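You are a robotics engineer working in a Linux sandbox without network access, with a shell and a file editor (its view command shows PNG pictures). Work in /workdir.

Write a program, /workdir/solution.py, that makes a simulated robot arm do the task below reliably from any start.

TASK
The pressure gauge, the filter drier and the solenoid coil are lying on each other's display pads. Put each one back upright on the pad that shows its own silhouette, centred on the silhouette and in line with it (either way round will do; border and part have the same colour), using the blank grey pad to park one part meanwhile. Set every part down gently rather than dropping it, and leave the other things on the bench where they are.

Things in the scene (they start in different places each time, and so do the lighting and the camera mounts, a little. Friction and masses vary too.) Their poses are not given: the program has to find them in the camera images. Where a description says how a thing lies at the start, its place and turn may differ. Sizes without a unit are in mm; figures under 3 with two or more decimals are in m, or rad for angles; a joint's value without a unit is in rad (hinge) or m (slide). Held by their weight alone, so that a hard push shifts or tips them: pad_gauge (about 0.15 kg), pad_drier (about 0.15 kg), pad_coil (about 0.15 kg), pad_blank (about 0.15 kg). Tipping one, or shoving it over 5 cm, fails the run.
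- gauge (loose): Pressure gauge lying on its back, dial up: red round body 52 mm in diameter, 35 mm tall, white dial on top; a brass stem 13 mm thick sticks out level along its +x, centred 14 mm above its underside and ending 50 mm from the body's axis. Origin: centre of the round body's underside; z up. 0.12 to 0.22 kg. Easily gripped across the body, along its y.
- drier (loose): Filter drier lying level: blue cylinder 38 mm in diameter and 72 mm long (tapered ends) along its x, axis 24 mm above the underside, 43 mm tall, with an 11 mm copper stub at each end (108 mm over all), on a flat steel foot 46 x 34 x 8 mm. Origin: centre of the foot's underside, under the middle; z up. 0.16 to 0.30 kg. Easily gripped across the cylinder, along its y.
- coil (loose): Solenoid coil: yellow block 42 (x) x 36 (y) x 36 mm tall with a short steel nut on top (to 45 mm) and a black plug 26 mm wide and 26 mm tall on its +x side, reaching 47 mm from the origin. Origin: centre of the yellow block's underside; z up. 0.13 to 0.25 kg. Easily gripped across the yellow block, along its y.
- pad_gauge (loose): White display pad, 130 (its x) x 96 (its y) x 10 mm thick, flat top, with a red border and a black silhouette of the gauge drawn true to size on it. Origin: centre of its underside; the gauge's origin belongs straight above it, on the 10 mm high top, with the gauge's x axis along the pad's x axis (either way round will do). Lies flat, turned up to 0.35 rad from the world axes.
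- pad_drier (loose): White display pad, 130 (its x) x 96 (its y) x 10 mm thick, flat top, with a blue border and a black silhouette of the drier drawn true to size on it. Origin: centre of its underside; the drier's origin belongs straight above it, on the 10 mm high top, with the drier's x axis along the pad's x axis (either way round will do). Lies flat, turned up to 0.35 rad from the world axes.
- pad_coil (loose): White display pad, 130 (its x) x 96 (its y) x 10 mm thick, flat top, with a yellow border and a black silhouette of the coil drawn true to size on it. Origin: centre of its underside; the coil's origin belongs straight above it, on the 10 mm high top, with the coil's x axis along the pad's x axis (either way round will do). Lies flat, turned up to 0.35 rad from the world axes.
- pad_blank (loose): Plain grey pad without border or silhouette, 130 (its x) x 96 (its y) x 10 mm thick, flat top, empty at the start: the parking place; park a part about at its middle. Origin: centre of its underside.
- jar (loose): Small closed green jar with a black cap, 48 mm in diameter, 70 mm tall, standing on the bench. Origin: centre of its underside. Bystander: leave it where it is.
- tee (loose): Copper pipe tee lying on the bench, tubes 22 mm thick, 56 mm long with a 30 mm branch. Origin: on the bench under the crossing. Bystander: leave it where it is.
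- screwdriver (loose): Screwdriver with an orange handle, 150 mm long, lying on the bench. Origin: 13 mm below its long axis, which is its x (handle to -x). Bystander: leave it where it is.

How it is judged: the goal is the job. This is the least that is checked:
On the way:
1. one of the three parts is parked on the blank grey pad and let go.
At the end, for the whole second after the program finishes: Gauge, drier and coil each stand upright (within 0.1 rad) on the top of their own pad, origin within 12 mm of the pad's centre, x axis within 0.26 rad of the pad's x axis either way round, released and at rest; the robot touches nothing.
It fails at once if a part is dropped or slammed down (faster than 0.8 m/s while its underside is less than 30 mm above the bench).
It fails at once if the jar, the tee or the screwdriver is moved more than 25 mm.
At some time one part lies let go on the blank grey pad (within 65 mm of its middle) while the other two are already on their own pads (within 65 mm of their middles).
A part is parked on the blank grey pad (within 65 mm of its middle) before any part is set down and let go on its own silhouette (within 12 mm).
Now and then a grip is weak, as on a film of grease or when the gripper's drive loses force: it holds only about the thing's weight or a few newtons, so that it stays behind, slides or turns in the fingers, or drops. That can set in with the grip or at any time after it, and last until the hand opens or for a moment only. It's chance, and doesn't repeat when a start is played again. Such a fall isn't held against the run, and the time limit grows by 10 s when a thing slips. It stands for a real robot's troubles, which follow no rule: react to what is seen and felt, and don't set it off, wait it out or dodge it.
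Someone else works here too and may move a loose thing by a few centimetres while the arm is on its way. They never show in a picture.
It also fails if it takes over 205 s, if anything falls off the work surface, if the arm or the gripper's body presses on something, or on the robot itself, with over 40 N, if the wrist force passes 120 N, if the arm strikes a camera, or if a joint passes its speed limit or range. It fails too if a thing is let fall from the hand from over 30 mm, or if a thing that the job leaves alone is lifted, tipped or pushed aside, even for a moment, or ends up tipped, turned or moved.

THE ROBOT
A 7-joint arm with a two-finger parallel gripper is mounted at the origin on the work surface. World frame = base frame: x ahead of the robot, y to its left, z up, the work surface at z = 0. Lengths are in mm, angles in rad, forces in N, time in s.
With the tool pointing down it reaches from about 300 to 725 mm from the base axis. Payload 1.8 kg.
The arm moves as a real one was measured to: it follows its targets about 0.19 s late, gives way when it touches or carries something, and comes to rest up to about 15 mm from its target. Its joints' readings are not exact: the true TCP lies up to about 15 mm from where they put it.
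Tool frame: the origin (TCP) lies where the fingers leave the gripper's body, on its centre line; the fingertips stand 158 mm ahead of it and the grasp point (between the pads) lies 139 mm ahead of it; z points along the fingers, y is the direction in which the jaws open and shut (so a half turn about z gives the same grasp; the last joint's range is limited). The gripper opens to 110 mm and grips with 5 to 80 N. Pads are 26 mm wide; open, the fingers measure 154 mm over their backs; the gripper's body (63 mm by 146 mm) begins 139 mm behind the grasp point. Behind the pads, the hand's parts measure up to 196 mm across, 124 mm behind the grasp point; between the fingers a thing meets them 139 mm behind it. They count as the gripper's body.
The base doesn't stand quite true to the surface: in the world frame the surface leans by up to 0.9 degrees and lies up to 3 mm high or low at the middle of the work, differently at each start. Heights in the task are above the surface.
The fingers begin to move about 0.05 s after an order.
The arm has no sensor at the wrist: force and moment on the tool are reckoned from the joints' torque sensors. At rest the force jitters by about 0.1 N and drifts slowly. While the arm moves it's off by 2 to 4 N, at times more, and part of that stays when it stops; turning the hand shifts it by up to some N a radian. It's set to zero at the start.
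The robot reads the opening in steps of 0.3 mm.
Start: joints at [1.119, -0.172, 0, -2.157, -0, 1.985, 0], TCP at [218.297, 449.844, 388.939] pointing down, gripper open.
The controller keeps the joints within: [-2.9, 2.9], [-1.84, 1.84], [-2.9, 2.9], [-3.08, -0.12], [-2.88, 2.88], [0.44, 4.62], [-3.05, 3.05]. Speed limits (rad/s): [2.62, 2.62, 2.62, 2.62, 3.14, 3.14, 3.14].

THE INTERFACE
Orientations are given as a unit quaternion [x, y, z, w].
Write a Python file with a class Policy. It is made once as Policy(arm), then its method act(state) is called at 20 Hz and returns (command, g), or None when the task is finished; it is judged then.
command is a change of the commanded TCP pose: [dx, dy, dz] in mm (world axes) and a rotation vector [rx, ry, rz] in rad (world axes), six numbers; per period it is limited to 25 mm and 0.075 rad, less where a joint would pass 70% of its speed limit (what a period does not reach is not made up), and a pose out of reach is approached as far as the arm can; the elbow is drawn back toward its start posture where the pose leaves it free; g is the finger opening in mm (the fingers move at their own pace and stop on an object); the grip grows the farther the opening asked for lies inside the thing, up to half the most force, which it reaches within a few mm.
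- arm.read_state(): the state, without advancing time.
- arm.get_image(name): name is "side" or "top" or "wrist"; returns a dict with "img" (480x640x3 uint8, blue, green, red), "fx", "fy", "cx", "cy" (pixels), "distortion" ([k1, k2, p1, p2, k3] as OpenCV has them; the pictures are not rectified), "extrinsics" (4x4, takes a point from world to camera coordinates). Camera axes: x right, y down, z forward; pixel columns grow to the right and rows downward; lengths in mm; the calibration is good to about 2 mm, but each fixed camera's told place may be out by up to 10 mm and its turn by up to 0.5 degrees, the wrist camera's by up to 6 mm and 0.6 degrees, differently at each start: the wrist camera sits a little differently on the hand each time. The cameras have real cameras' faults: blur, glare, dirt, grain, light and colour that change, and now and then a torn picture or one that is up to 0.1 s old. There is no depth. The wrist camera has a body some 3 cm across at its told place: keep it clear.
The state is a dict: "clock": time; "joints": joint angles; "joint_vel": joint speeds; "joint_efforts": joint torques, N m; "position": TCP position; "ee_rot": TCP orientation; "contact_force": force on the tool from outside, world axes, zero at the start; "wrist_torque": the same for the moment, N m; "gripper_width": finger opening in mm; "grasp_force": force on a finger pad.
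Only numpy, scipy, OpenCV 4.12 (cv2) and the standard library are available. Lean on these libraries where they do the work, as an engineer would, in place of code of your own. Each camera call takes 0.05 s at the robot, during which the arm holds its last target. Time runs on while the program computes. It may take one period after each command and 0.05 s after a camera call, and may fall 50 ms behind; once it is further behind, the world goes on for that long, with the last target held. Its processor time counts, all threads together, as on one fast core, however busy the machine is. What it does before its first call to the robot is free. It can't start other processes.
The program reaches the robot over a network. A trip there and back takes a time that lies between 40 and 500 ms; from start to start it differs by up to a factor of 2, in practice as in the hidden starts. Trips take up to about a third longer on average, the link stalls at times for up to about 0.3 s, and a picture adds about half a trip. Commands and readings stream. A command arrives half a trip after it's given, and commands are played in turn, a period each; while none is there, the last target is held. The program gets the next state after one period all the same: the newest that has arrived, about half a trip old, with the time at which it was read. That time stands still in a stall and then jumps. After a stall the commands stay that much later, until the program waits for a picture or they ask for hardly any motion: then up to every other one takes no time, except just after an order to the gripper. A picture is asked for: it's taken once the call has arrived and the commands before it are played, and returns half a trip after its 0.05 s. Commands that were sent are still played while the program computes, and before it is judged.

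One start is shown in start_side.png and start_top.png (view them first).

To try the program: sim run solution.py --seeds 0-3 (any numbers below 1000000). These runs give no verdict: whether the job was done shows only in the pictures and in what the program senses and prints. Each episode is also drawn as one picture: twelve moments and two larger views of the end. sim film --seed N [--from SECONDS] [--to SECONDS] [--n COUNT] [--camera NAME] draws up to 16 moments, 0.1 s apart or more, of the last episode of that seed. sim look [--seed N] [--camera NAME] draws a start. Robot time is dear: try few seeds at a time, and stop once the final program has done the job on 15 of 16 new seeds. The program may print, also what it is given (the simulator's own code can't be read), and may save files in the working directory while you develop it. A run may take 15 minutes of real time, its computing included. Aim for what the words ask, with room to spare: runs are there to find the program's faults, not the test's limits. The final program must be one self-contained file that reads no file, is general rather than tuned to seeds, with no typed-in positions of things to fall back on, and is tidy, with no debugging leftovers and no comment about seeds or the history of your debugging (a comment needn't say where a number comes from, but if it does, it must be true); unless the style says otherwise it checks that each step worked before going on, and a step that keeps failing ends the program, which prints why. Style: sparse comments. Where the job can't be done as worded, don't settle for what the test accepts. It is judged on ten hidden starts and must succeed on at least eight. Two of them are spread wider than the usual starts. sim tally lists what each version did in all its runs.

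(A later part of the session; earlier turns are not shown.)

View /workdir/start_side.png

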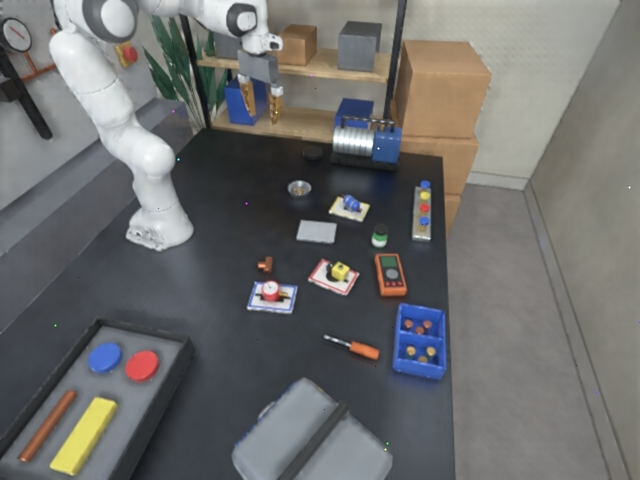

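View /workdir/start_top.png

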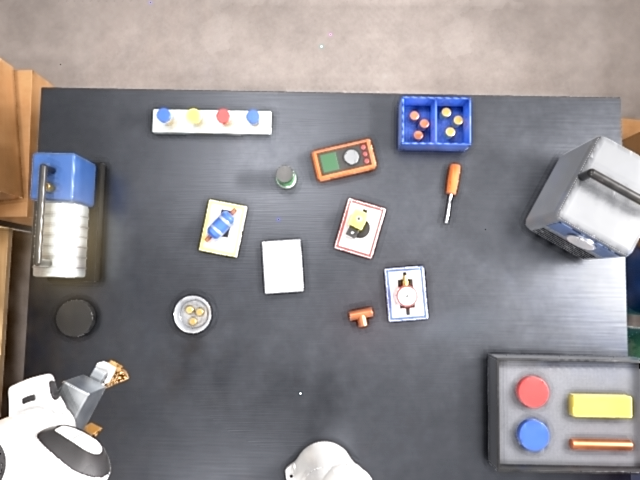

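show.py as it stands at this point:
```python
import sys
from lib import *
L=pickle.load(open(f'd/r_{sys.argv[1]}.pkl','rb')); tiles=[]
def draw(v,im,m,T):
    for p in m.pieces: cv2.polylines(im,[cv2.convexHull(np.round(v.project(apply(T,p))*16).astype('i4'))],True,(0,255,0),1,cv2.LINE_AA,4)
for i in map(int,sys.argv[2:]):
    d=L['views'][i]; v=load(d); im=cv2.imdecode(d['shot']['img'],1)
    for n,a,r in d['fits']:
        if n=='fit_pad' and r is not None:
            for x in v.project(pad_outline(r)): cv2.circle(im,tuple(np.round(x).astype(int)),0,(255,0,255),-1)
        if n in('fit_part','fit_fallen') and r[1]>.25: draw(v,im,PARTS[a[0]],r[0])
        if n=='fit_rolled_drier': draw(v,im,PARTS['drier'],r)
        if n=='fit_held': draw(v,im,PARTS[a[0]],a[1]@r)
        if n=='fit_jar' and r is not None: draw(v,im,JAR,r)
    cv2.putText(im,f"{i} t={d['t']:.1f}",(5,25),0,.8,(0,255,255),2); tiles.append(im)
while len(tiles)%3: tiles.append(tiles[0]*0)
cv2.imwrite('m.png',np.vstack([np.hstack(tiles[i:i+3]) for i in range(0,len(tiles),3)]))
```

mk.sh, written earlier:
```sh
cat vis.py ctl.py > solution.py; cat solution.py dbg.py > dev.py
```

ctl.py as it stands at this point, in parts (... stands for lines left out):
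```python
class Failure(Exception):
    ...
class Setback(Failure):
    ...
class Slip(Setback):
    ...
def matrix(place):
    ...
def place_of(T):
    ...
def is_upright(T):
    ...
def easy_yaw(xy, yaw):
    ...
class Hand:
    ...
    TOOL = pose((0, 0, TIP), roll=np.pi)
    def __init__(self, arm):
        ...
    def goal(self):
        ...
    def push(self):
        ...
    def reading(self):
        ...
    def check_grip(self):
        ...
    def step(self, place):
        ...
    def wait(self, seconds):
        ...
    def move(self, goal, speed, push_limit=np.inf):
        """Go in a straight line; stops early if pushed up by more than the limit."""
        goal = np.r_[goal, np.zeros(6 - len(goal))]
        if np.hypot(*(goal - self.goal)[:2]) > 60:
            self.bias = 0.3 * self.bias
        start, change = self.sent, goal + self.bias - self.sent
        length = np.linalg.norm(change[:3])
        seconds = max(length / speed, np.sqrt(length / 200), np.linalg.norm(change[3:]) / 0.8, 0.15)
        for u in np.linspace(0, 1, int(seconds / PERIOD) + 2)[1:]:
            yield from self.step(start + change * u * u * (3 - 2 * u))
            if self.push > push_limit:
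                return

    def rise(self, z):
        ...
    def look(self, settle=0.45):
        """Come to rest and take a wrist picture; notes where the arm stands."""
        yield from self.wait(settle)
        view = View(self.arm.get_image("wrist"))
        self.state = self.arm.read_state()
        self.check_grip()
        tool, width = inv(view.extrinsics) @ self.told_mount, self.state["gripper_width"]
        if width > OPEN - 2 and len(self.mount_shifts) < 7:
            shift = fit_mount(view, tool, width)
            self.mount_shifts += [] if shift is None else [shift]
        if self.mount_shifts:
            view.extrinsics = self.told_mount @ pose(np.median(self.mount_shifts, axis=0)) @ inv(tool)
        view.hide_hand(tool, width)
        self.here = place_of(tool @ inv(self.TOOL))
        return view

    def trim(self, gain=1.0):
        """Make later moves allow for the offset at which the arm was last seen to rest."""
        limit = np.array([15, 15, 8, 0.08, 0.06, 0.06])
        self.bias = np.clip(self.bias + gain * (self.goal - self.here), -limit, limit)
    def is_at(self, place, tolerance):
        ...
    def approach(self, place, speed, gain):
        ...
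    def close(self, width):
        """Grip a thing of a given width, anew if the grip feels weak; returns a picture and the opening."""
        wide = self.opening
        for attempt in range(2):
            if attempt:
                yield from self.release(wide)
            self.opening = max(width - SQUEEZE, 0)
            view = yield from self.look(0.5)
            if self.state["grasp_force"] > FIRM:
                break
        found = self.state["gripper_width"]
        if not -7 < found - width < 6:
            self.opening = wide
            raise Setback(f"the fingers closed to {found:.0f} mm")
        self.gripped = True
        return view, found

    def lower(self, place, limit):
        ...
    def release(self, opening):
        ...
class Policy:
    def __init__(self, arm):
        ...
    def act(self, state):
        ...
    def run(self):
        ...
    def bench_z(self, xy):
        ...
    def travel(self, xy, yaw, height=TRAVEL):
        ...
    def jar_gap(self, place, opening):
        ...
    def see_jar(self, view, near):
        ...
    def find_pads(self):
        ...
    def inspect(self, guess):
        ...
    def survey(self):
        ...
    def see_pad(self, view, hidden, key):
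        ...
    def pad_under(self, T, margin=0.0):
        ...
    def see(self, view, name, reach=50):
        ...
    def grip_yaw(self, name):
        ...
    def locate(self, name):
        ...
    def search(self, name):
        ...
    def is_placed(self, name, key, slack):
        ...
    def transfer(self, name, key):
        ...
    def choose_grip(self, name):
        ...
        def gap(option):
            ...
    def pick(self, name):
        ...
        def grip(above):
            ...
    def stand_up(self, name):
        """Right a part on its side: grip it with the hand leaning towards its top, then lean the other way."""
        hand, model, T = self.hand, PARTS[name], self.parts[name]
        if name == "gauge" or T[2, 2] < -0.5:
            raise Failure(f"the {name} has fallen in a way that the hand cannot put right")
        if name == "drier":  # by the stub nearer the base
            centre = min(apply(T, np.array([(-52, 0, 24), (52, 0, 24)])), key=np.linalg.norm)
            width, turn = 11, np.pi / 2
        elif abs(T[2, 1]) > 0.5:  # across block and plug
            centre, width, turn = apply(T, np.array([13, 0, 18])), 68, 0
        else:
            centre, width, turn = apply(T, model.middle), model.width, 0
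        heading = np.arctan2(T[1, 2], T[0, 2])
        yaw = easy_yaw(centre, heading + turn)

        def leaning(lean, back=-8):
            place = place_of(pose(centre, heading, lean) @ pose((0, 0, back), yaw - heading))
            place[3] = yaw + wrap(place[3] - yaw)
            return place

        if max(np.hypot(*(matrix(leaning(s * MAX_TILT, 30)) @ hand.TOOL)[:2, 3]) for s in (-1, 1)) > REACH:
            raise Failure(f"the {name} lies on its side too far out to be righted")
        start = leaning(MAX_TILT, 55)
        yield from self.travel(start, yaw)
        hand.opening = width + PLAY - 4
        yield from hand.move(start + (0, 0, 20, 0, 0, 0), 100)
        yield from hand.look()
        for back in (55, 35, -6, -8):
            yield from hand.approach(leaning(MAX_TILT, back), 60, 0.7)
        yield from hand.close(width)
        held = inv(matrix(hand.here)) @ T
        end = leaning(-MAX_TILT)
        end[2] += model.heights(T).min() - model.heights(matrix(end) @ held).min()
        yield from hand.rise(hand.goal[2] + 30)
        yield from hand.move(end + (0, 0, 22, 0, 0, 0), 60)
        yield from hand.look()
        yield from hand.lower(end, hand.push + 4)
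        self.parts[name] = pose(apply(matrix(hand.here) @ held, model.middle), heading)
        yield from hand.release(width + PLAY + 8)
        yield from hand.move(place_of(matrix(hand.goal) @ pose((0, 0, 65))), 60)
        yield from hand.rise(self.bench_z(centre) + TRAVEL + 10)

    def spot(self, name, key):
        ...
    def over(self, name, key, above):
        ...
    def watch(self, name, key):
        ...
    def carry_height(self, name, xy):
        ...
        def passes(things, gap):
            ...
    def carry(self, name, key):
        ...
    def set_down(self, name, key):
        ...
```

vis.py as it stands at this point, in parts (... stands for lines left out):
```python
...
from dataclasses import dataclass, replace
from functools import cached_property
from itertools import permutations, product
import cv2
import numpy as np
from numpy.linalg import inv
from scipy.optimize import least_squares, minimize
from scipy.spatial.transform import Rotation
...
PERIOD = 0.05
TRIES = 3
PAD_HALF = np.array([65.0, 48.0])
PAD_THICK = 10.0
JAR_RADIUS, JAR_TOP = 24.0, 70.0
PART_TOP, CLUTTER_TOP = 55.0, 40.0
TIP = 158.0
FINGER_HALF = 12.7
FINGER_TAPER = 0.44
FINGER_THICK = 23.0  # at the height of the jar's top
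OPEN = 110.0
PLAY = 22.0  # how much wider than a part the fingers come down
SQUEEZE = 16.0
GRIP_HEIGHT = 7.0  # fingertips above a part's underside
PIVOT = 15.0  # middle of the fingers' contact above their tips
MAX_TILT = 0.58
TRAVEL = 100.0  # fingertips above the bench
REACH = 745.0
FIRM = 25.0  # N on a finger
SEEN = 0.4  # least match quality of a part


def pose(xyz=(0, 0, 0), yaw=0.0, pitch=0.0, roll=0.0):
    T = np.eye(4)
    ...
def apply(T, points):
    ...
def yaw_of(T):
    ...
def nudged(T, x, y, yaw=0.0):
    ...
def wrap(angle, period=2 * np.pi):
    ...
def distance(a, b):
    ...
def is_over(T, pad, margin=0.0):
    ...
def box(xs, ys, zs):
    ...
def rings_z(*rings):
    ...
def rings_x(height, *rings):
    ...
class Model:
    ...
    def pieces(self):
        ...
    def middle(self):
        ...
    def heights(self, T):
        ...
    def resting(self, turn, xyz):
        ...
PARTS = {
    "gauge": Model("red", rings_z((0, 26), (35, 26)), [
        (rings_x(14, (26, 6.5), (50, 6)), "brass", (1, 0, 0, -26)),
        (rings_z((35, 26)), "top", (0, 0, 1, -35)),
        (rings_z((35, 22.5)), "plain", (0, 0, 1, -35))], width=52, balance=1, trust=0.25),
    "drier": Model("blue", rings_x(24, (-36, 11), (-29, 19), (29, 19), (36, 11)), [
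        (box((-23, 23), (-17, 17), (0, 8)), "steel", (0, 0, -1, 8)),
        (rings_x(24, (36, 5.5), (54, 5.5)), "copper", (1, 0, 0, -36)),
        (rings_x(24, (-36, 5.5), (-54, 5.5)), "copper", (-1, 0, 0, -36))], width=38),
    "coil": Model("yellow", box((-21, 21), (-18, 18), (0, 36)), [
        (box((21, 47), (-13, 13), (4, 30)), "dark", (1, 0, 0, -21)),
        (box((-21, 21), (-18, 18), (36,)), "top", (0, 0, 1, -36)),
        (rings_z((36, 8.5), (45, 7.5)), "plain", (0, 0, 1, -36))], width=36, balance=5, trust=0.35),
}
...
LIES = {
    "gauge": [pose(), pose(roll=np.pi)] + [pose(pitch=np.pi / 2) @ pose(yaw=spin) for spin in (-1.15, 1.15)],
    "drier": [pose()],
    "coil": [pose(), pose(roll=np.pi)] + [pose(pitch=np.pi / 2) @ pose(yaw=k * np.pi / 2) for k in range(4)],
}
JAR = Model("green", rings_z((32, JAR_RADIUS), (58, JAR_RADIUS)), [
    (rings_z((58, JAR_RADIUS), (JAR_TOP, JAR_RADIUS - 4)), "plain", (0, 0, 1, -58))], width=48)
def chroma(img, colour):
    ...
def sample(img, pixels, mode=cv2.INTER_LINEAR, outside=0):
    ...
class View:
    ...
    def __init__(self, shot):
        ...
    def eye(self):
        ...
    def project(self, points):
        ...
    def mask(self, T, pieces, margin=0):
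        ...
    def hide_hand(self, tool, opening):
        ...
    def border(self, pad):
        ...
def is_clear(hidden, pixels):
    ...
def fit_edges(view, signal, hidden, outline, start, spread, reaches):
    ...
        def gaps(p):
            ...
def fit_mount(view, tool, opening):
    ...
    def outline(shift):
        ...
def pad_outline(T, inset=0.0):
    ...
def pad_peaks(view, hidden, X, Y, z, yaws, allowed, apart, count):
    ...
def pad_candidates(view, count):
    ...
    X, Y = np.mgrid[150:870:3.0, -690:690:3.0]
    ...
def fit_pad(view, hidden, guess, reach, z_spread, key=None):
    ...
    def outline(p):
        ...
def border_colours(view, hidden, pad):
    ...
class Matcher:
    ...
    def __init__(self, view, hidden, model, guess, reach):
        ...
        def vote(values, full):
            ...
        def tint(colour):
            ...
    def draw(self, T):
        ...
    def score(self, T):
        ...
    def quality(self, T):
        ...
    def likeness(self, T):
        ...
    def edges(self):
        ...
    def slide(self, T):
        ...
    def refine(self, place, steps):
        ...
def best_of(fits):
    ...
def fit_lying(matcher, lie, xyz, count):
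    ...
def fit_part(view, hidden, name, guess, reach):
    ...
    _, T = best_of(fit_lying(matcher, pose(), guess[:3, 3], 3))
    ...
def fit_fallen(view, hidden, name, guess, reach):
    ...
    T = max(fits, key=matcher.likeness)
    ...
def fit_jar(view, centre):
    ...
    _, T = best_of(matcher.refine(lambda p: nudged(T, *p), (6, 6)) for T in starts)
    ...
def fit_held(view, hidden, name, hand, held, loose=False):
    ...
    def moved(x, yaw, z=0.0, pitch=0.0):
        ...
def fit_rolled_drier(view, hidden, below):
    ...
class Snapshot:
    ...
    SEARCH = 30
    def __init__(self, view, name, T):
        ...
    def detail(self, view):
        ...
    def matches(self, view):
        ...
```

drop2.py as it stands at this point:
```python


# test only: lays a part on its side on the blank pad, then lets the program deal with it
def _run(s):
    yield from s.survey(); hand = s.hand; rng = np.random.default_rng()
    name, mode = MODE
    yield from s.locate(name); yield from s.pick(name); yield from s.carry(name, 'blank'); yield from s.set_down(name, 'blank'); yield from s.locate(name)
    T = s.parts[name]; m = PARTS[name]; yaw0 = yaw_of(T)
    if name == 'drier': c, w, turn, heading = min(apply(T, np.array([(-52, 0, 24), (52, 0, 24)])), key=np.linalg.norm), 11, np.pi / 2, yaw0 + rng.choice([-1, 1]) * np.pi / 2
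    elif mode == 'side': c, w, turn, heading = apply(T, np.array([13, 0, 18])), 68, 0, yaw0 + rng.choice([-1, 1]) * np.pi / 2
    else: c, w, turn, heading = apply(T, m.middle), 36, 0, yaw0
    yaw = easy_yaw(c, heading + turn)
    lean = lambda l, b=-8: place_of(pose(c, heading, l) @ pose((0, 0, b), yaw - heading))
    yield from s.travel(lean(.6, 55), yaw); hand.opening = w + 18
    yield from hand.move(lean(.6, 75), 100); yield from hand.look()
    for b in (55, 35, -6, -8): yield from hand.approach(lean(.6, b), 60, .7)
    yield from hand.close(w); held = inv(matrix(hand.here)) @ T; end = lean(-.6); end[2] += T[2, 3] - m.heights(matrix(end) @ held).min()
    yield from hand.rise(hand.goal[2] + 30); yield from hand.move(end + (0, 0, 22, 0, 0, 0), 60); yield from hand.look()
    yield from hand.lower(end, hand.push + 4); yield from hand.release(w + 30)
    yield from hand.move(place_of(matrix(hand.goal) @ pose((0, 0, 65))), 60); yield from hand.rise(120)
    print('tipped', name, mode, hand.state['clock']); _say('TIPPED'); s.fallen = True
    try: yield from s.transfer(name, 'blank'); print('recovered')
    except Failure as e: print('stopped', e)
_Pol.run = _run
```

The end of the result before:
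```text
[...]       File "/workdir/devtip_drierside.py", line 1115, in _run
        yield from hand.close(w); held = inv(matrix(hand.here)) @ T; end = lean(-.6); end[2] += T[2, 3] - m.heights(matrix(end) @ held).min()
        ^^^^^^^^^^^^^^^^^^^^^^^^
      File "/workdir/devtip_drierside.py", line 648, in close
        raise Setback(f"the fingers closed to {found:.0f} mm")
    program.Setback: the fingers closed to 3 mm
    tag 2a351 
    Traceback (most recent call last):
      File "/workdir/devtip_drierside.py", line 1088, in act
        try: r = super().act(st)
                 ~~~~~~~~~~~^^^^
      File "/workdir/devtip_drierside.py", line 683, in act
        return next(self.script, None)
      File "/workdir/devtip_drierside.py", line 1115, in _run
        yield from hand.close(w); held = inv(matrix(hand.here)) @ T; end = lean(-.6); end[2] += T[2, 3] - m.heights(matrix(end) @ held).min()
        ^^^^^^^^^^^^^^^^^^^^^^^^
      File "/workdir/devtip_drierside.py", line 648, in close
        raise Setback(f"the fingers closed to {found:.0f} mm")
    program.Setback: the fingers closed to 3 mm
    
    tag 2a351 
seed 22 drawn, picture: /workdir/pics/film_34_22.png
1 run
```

```bash
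cd /workdir; wc -l vis.py ctl.py; for t in 941d9 2a351; do tail -8 d/r_$t.txt | cut -c1-150; echo; done; awk '$1>28' d/r_63470.txt | cut -c1-150
```

```text
  502 vis.py
  529 ctl.py
 1031 total
 30.20     fit_part coil [583.31 227.76  12.65  -0.1    0.     0.  ] q=0.95
 32.83   look 14 [611.96 224.46  75.18  -0.1    0.44  -0.02] err [-13.49   0.85 -17.38  -0.  ] F [-0.81  0.4   0.21] w 54.1 0.0
 34.16   look 15 [614.27 224.87  79.54  -0.09   0.46   0.02] err [0.05 0.15 3.49 0.01] F [-0.45 -0.95 -0.31] w 54.1 0.0
 35.71   look 16 [605.35 227.36  59.15  -0.09   0.46   0.  ] err [ 2.37  1.53 -0.39  0.  ] F [-1.33  1.17 -0.72] w 54.1 0.0
 37.53   look 17 [581.42 225.33  25.68  -0.11   0.46  -0.01] err [ 1.48 -2.76 -0.03 -0.01] F [ 1.08  0.92 -1.04] w 54.1 0.0
 38.77   look 18 [578.57 227.27  24.18  -0.11   0.46  -0.01] err [-0.25 -0.93  0.13 -0.01] F [ 2.05  0.4  -0.03] w 54.1 0.0
 39.92   look 19 [578.23 227.77  24.56  -0.11   0.46  -0.01] err [-0.59 -0.43  0.51 -0.01] F [1.35 0.74 0.02] w 20.1 0.2
 41.44   look 20 [578.29 227.59  24.51  -0.11   0.46  -0.01] err [-0.53 -0.61  0.46 -0.02] F [1.14 0.48 0.2 ] w 20.1 0.2

 28.91     fit_pad [589.55 272.6    9.13   0.21   0.     0.  ]
 28.91     fit_part drier [595.69 271.99   9.13   0.22   0.     0.  ] q=0.82
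 31.45   look 15 [530.53 302.67  86.62   0.22   0.01  -0.58] err [-5.12  0.82 -8.41  0.  ] F [-0.83  0.48 -0.4 ] w 29.1 0.0
 32.71   look 16 [536.9  288.35  81.84   0.21   0.01  -0.61] err [-1.23 -2.48  3.31 -0.01] F [-0.84 -0.97 -0.07] w 29.1 0.0
 34.06   look 17 [542.31 279.79  64.14   0.22   0.    -0.61] err [ 1.7  -0.03  2.12 -0.01] F [-1.16 -0.03  0.49] w 29.1 0.0
 35.74   look 18 [545.3  258.55  29.38   0.23   0.    -0.6 ] err [-0.42  1.32  1.2   0.  ] F [-0.59  0.5   0.89] w 29.1 0.0
 36.86   look 19 [547.15 256.42  27.77   0.23  -0.    -0.6 ] err [1.18 0.29 1.24 0.  ] F [-0.72  0.8   0.12] w 29.1 0.0
 37.85   look 20 [547.17 256.26  27.01   0.23  -0.    -0.6 ] err [1.2  0.13 0.48 0.  ] F [-0.45  0.95 -0.31] w 3.0 40.0

 29.75     fit_mount [-5.92 -0.87 -0.44]
 29.75   look 12 [634.06 278.61  92.91  -0.18  -0.01  -0.01] err [ 7.98 -2.02 -5.92  0.  ] F [ 0.16  0.4  -0.03] w 109.9 0.0
 29.75     fit_pad [627.68 282.09   7.98  -0.18   0.     0.  ]
 29.75     fit_part coil [626.14 281.04   7.98  -0.18   0.     0.  ] q=0.98
 33.88   look 13 [638.8  303.11  87.56   1.37   0.41  -0.01] err [ -7.82 -17.21  -0.31  -0.02] F [ 0.96 -0.32  0.01] w 86.0 0.0
 35.33   look 14 [632.3  298.41  61.8    1.38   0.47  -0.01] err [-12.27 -10.8   -9.57  -0.01] F [-0.84  0.23 -0.61] w 86.0 0.0
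 36.83   look 15 [635.25 288.    55.58   1.38   0.48  -0.  ] err [ -7.26 -10.11   0.72  -0.01] F [0.33 0.28 0.3 ] w 86.0 0.0
 38.64   look 16 [637.7  269.87  17.92   1.41   0.47   0.01] err [-0.61 -5.48 -3.1   0.02] F [ 1.01  0.39 -0.14] w 86.0 0.3
 39.92   look 17 [636.57 268.97  17.94   1.4    0.47   0.  ] err [-1.53 -5.27 -1.43  0.02] F [ 1.12  1.5  -0.31] w 86.0 0.2
 41.07   look 18 [636.85 268.77  17.93   1.4    0.47   0.  ] err [-1.26 -5.46 -1.45  0.02] F [ 0.86  1.34 -0.17] w 66.9 39.2
 44.46   look 19 [621.96 253.71  62.77   1.37  -0.77  -0.  ] err [-17.79 -29.41  21.02  -0.02] F [ 0.9   0.08 -2.65] w 66.9 39.1
 47.58   look 20 [626.25 273.63  33.48   1.4   -0.74  -0.01] err [-13.5   -9.49  19.73   0.01] F [ 0.37  2.76 -0.73] w 66.9 39.1
 48.84   look 21 [626.62 273.53  32.75   1.4   -0.74  -0.01] err [-13.13  -9.59  23.99   0.01] F [-0.77  2.63  1.93] w 66.9 39.1
 51.22 TIPPED
 51.22 transfer ['coil', 'blank']
 51.22 locate ['coil']
 54.52     fit_mount [-5.71 -0.95 -0.46]
 54.52   look 22 [633.05 224.36 111.14  -0.05  -0.24   0.04] err [  6.91 -56.68  12.32   0.13] F [-0.56 -1.46  0.21] w 109.9 0.0
 54.52     fit_pad [628.42 270.53   9.14  -0.26   0.     0.  ]
 54.52     fit_fallen coil [612.87 280.23  27.14  -0.11   0.     1.57] q=0.89
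 56.61   look 23 [614.01 226.89 108.12   0.11  -0.23   0.01] err [ 13.14 -53.34   9.23   0.11] F [ 0.64  0.17 -1.55] w 109.9 0.0
 56.61     fit_pad [628.48 270.42   9.6   -0.26   0.     0.  ]
 56.61     fit_fallen coil [612.55 279.44  27.6   -0.09   0.     1.57] q=0.98
 58.42   look 24 [624.98 222.13 112.     0.11  -0.24   0.01] err [  4.43 -57.31  13.15   0.11] F [-2.26 -0.9  -0.83] w 109.9 0.0
 58.42     fit_pad [628.42 270.25   9.13  -0.26   0.     0.  ]
 58.42     fit_fallen coil [612.27 279.7   27.13  -0.1    0.     1.57] q=0.91
 60.12   look 25 [623.96 225.3  111.82   0.12  -0.24   0.01] err [ 11.69 -54.41  12.96   0.12] F [-0.69 -1.73 -0.57] w 109.9 0.0
 60.12     fit_pad [628.48 270.37   9.42  -0.26   0.     0.  ]
 60.12     fit_fallen coil [612.68 279.42  27.42  -0.1    0.     1.57] q=0.98
 61.86   look 26 [614.15 225.39 107.53   0.12  -0.22   0.01] err [ 13.48 -54.04   8.64   0.12] F [ 1.2   0.2  -0.45] w 109.9 0.0
 61.86     fit_pad [628.45 270.37   9.62  -0.26   0.     0.  ]
 61.86     fit_fallen coil [612.52 279.29  27.62  -0.1    0.     1.57] q=0.98
 63.79   look 27 [624.57 223.35 111.95   0.11  -0.24   0.01] err [  4.05 -55.94  13.1    0.11] F [-0.23  0.31  0.52] w 109.9 0.0
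 63.79     fit_pad [628.46 270.34   9.67  -0.26   0.     0.  ]
 63.79     fit_fallen coil [612.76 279.55  27.67  -0.09   0.     1.57] q=0.98
 63.79 FAIL locate no steady view of the coil
 63.79 FAIL transfer no steady view of the coil
```

```bash
cd /workdir; python3 show.py 941d9 13 14 16 17 18 19; cp m.png a.png; python3 show.py 2a351 17 19 20; cp m.png b.png; python3 show.py 63470 16 19 23; python3 -c "
import cv2,numpy as np
cv2.imwrite('m.png',np.vstack([cv2.imread(f) for f in ('a.png','b.png','m.png')]))
import pickle
np.set_printoptions(precision=2,suppress=True,linewidth=170)
for t in ('941d9','63470'):
  L=pickle.load(open(f'd/r_{t}.pkl','rb'))
  for st,s,o in L['states']:
    if np.linalg.norm(st['contact_force'])>10: print(t,st['clock'],st['contact_force'],st['joints'],st['position'],o,st['gripper_width'])
" | head -20
```

View /workdir/m.png

```text
941d9 32.1167 [ 8.21 -1.7  53.54] [ 0.27  0.84  0.02 -1.17  0.09  1.5   0.39] [626.09 202.62 188.36] 54 53.856
941d9 32.1583 [-0.34  0.93 11.81] [ 0.26  0.88  0.03 -1.11  0.1   1.43  0.39] [623.39 203.23 186.84] 54 53.856
63470 33.1333 [ 1.12 11.52 33.05] [ 0.55  0.96  0.04 -0.95 -0.24  1.53 -0.81] [620.71 345.82 193.79] 86 85.952
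```

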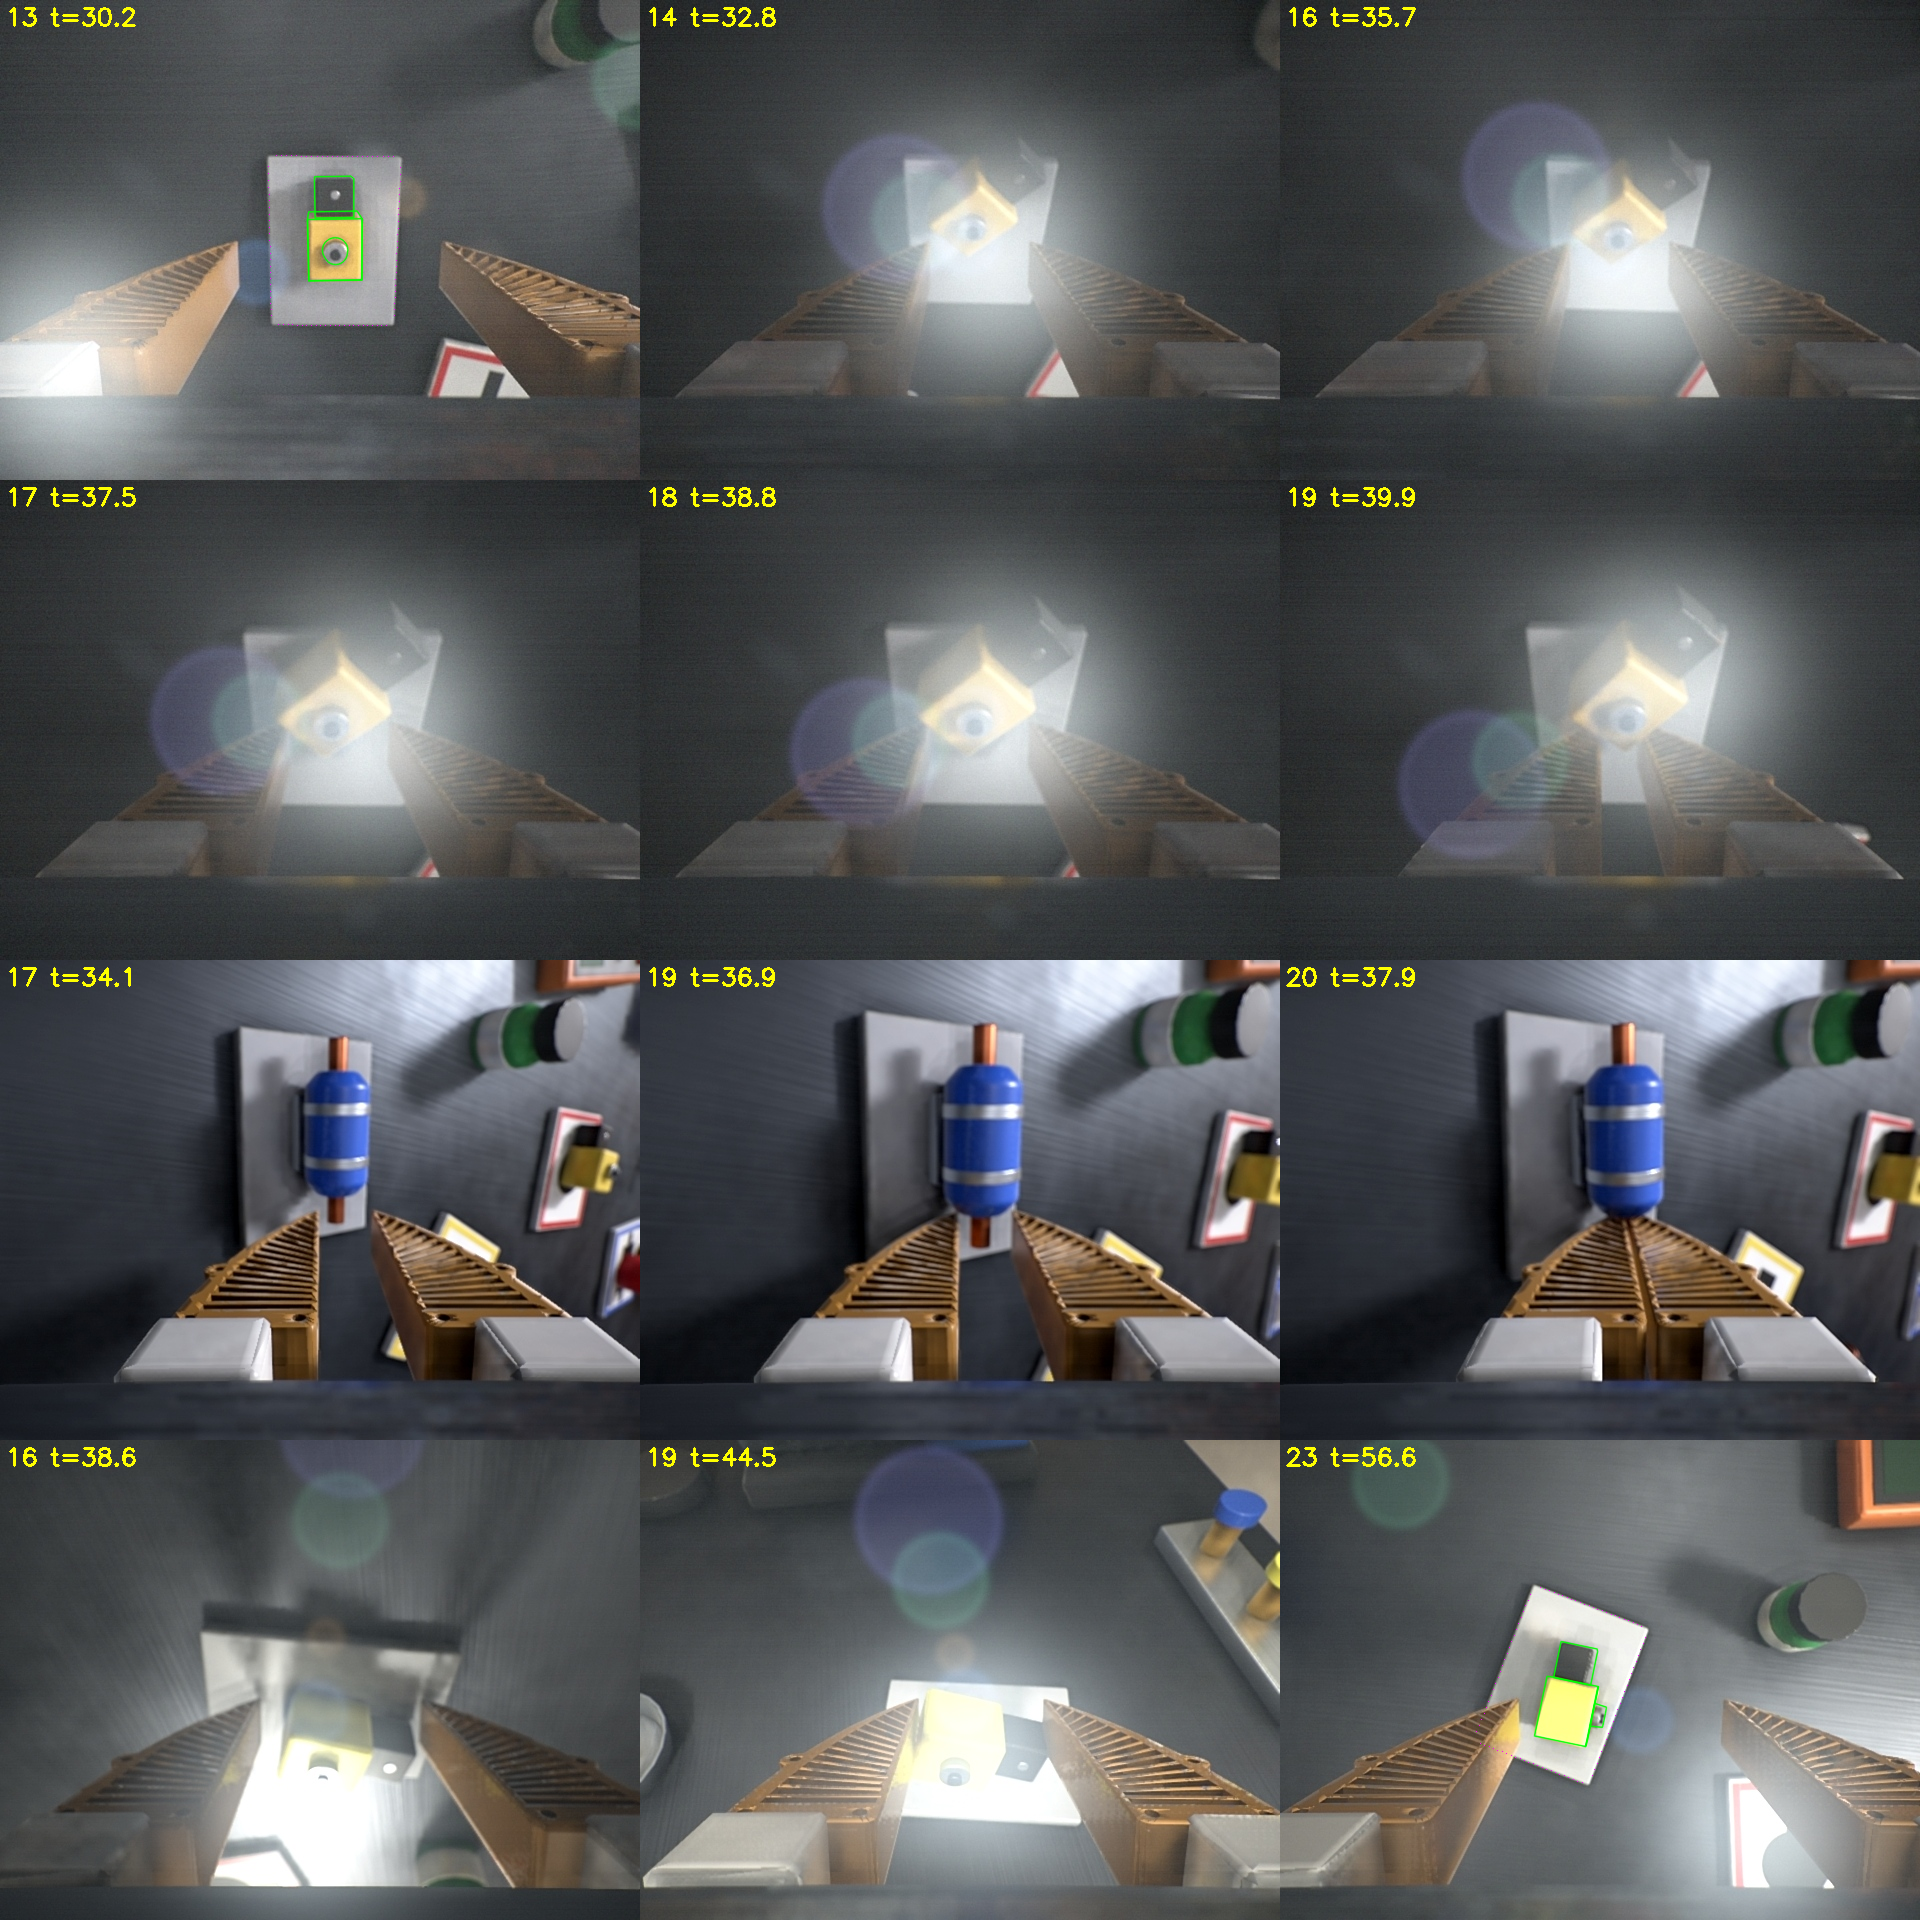

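```bash
cd /workdir; python3 - <<'E'
s=open('ctl.py').read()
s=s.replace('''        seconds = max(length / speed, np.sqrt(length / 200), np.linalg.norm(change[3:]) / 0.8, 0.15)
''','''        seconds = max(length / speed, np.sqrt(length / 200), abs(change[3]) / 0.8, np.hypot(*change[4:]) / 0.28, 0.15)
''')
s=s.replace('''        self.here = place_of(tool @ inv(self.TOOL))
        return view
''','''        self.here = place_of(tool @ inv(self.TOOL))
        self.here[3] = self.sent[3] + wrap(self.here[3] - self.sent[3])
        # The controller drops what a period cannot reach; beyond what friction explains, count it as not sent.
        lag = self.sent - self.here
        self.sent = self.here + np.clip(lag, *np.outer((-1, 1), (18, 18, 40, 0.08, 0.07, 0.07)))
        return view
''')
s=s.replace("if not -7 < found - width < 6:","if not -9.5 < found - width < 6:")
s=s.replace('''            place = place_of(pose(centre, heading, lean) @ pose((0, 0, back), yaw - heading))
            place[3] = yaw + wrap(place[3] - yaw)
            return place
''','''            return place_of(pose(centre, heading, lean) @ pose((0, 0, back), yaw - heading))
''')
s=s.replace("start + (0, 0, 20, 0, 0, 0), 100","start + (0, 0, 30, 0, 0, 0), 100").replace("yield from self.travel(start, yaw)","yield from self.travel(start, yaw, TRAVEL + 10)")
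open('ctl.py','w').write(s)
E
sed -i 's/REACH = 745.0/REACH = 735.0/' vis.py; sed -i 's/lean(.6, 75), 100/lean(.6, 55) + (0,0,30,0,0,0), 100/' drop2.py
sh mk.sh; for m in "drier side 22" "coil side 29" "coil end 28" "drier side2 25"; do set -- $m; (cat devtip.py; echo "MODE=('$1','$2')") > devtip_$1$2.py; sim run devtip_$1$2.py --seeds $3 > o_$1$2.txt & done; wait; cat o_*.txt
```

```text
seed 28: ran (76.11 s, 5.66 s of it while the program computed)
  peaks (forces smoothed over 0.04 s; joint_speed as a share of its limit): {'wrist_N': 8.29, 'joint_speed': 0.44}
  printed:
    /workdir/devtip_coilend.py:1055: UserWarning: Gimbal lock detected. Setting third angle to zero since it is not possible to uniquely determine all angles.
      _wrapf('fit_fallen', lambda a, r: f"{a[2]} {_f(r[0])} q={r[1]:.2f}")
    tag 941d9 
    tipped coil end 54.325
    stopped no steady view of the coil
    tag 941d9 
seed 28 drawn, picture: /workdir/pics/film_36_28.png
1 run
seed 29: ran (57.77 s, 3.31 s of it while the program computed)
  peaks (forces smoothed over 0.04 s; joint_speed as a share of its limit): {'wrist_N': 4.42, 'joint_speed': 0.41}
  printed:
    tag 8c24f 
    tipped coil side 52.3083
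    coil: it is not upright
    stopped the coil lies on its side too far out to be righted
    tag 8c24f 
seed 29 drawn, picture: /workdir/pics/film_37_29.png
1 run
seed 22: ran (40.49 s, 1.8 s of it while the program computed)
  peaks (forces smoothed over 0.04 s; joint_speed as a share of its limit): {'wrist_N': 6.47, 'joint_speed': 0.37}
  printed:
    Traceback (most recent call last):
      File "/workdir/devtip_drierside.py", line 1090, in act
        try: r = super().act(st)
                 ~~~~~~~~~~~^^^^
      File "/workdir/devtip_drierside.py", line 687, in act
        return next(self.script, None)
      File "/workdir/devtip_drierside.py", line 1118, in _run
        yield from hand.rise(hand.goal[2] + 30); yield from hand.move(end + (0, 0, 22, 0, 0, 0), 60); yield from hand.look()
                                                 ^^^^^^^^^^^^^^^^^^^^^^^^^^^^^^^^^^^^^^^^^^^^^^^^^^^
      File "/workdir/devtip_drierside.py", line 589, in move
        yield from self.step(start + change * u * u * (3 - 2 * u))
      File "/workdir/devtip_drierside.py", line 574, in step
        self.check_grip()
        ~~~~~~~~~~~~~~~^^
      File "/workdir/devtip_drierside.py", line 568, in check_grip
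        raise Slip("it slipped out of the fingers")
    program.Slip: it slipped out of the fingers
    tag 2a351 
    Traceback (most recent call last):
      File "/workdir/devtip_drierside.py", line 1090, in act
        try: r = super().act(st)
                 ~~~~~~~~~~~^^^^
      File "/workdir/devtip_drierside.py", line 687, in act
        return next(self.script, None)
      File "/workdir/devtip_drierside.py", line 1118, in _run
        yield from hand.rise(hand.goal[2] + 30); yield from hand.move(end + (0, 0, 22, 0, 0, 0), 60); yield from hand.look()
                                                 ^^^^^^^^^^^^^^^^^^^^^^^^^^^^^^^^^^^^^^^^^^^^^^^^^^^
      File "/workdir/devtip_drierside.py", line 589, in move
        yield from self.step(start + change * u * u * (3 - 2 * u))
      File "/workdir/devtip_drierside.py", line 574, in step
        self.check_grip()
        ~~~~~~~~~~~~~~~^^
      File "/workdir/devtip_drierside.py", line 568, in check_grip
        raise Slip("it slipped out of the fingers")
    program.Slip: it slipped out of the fingers
    
    tag 2a351 
seed 22 drawn, picture: /workdir/pics/film_38_22.png
1 run
seed 25: ran (106.1 s, 3.5 s of it while the program computed)
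  peaks (forces smoothed over 0.04 s; joint_speed as a share of its limit): {'wrist_N': 12.26, 'joint_speed': 0.36}
  printed:
    tag dca02 
    tipped drier side2 54.2167
    drier: it is not upright
    recovered
    tag dca02 
seed 25 drawn, picture: /workdir/pics/film_39_25.png
1 run
```

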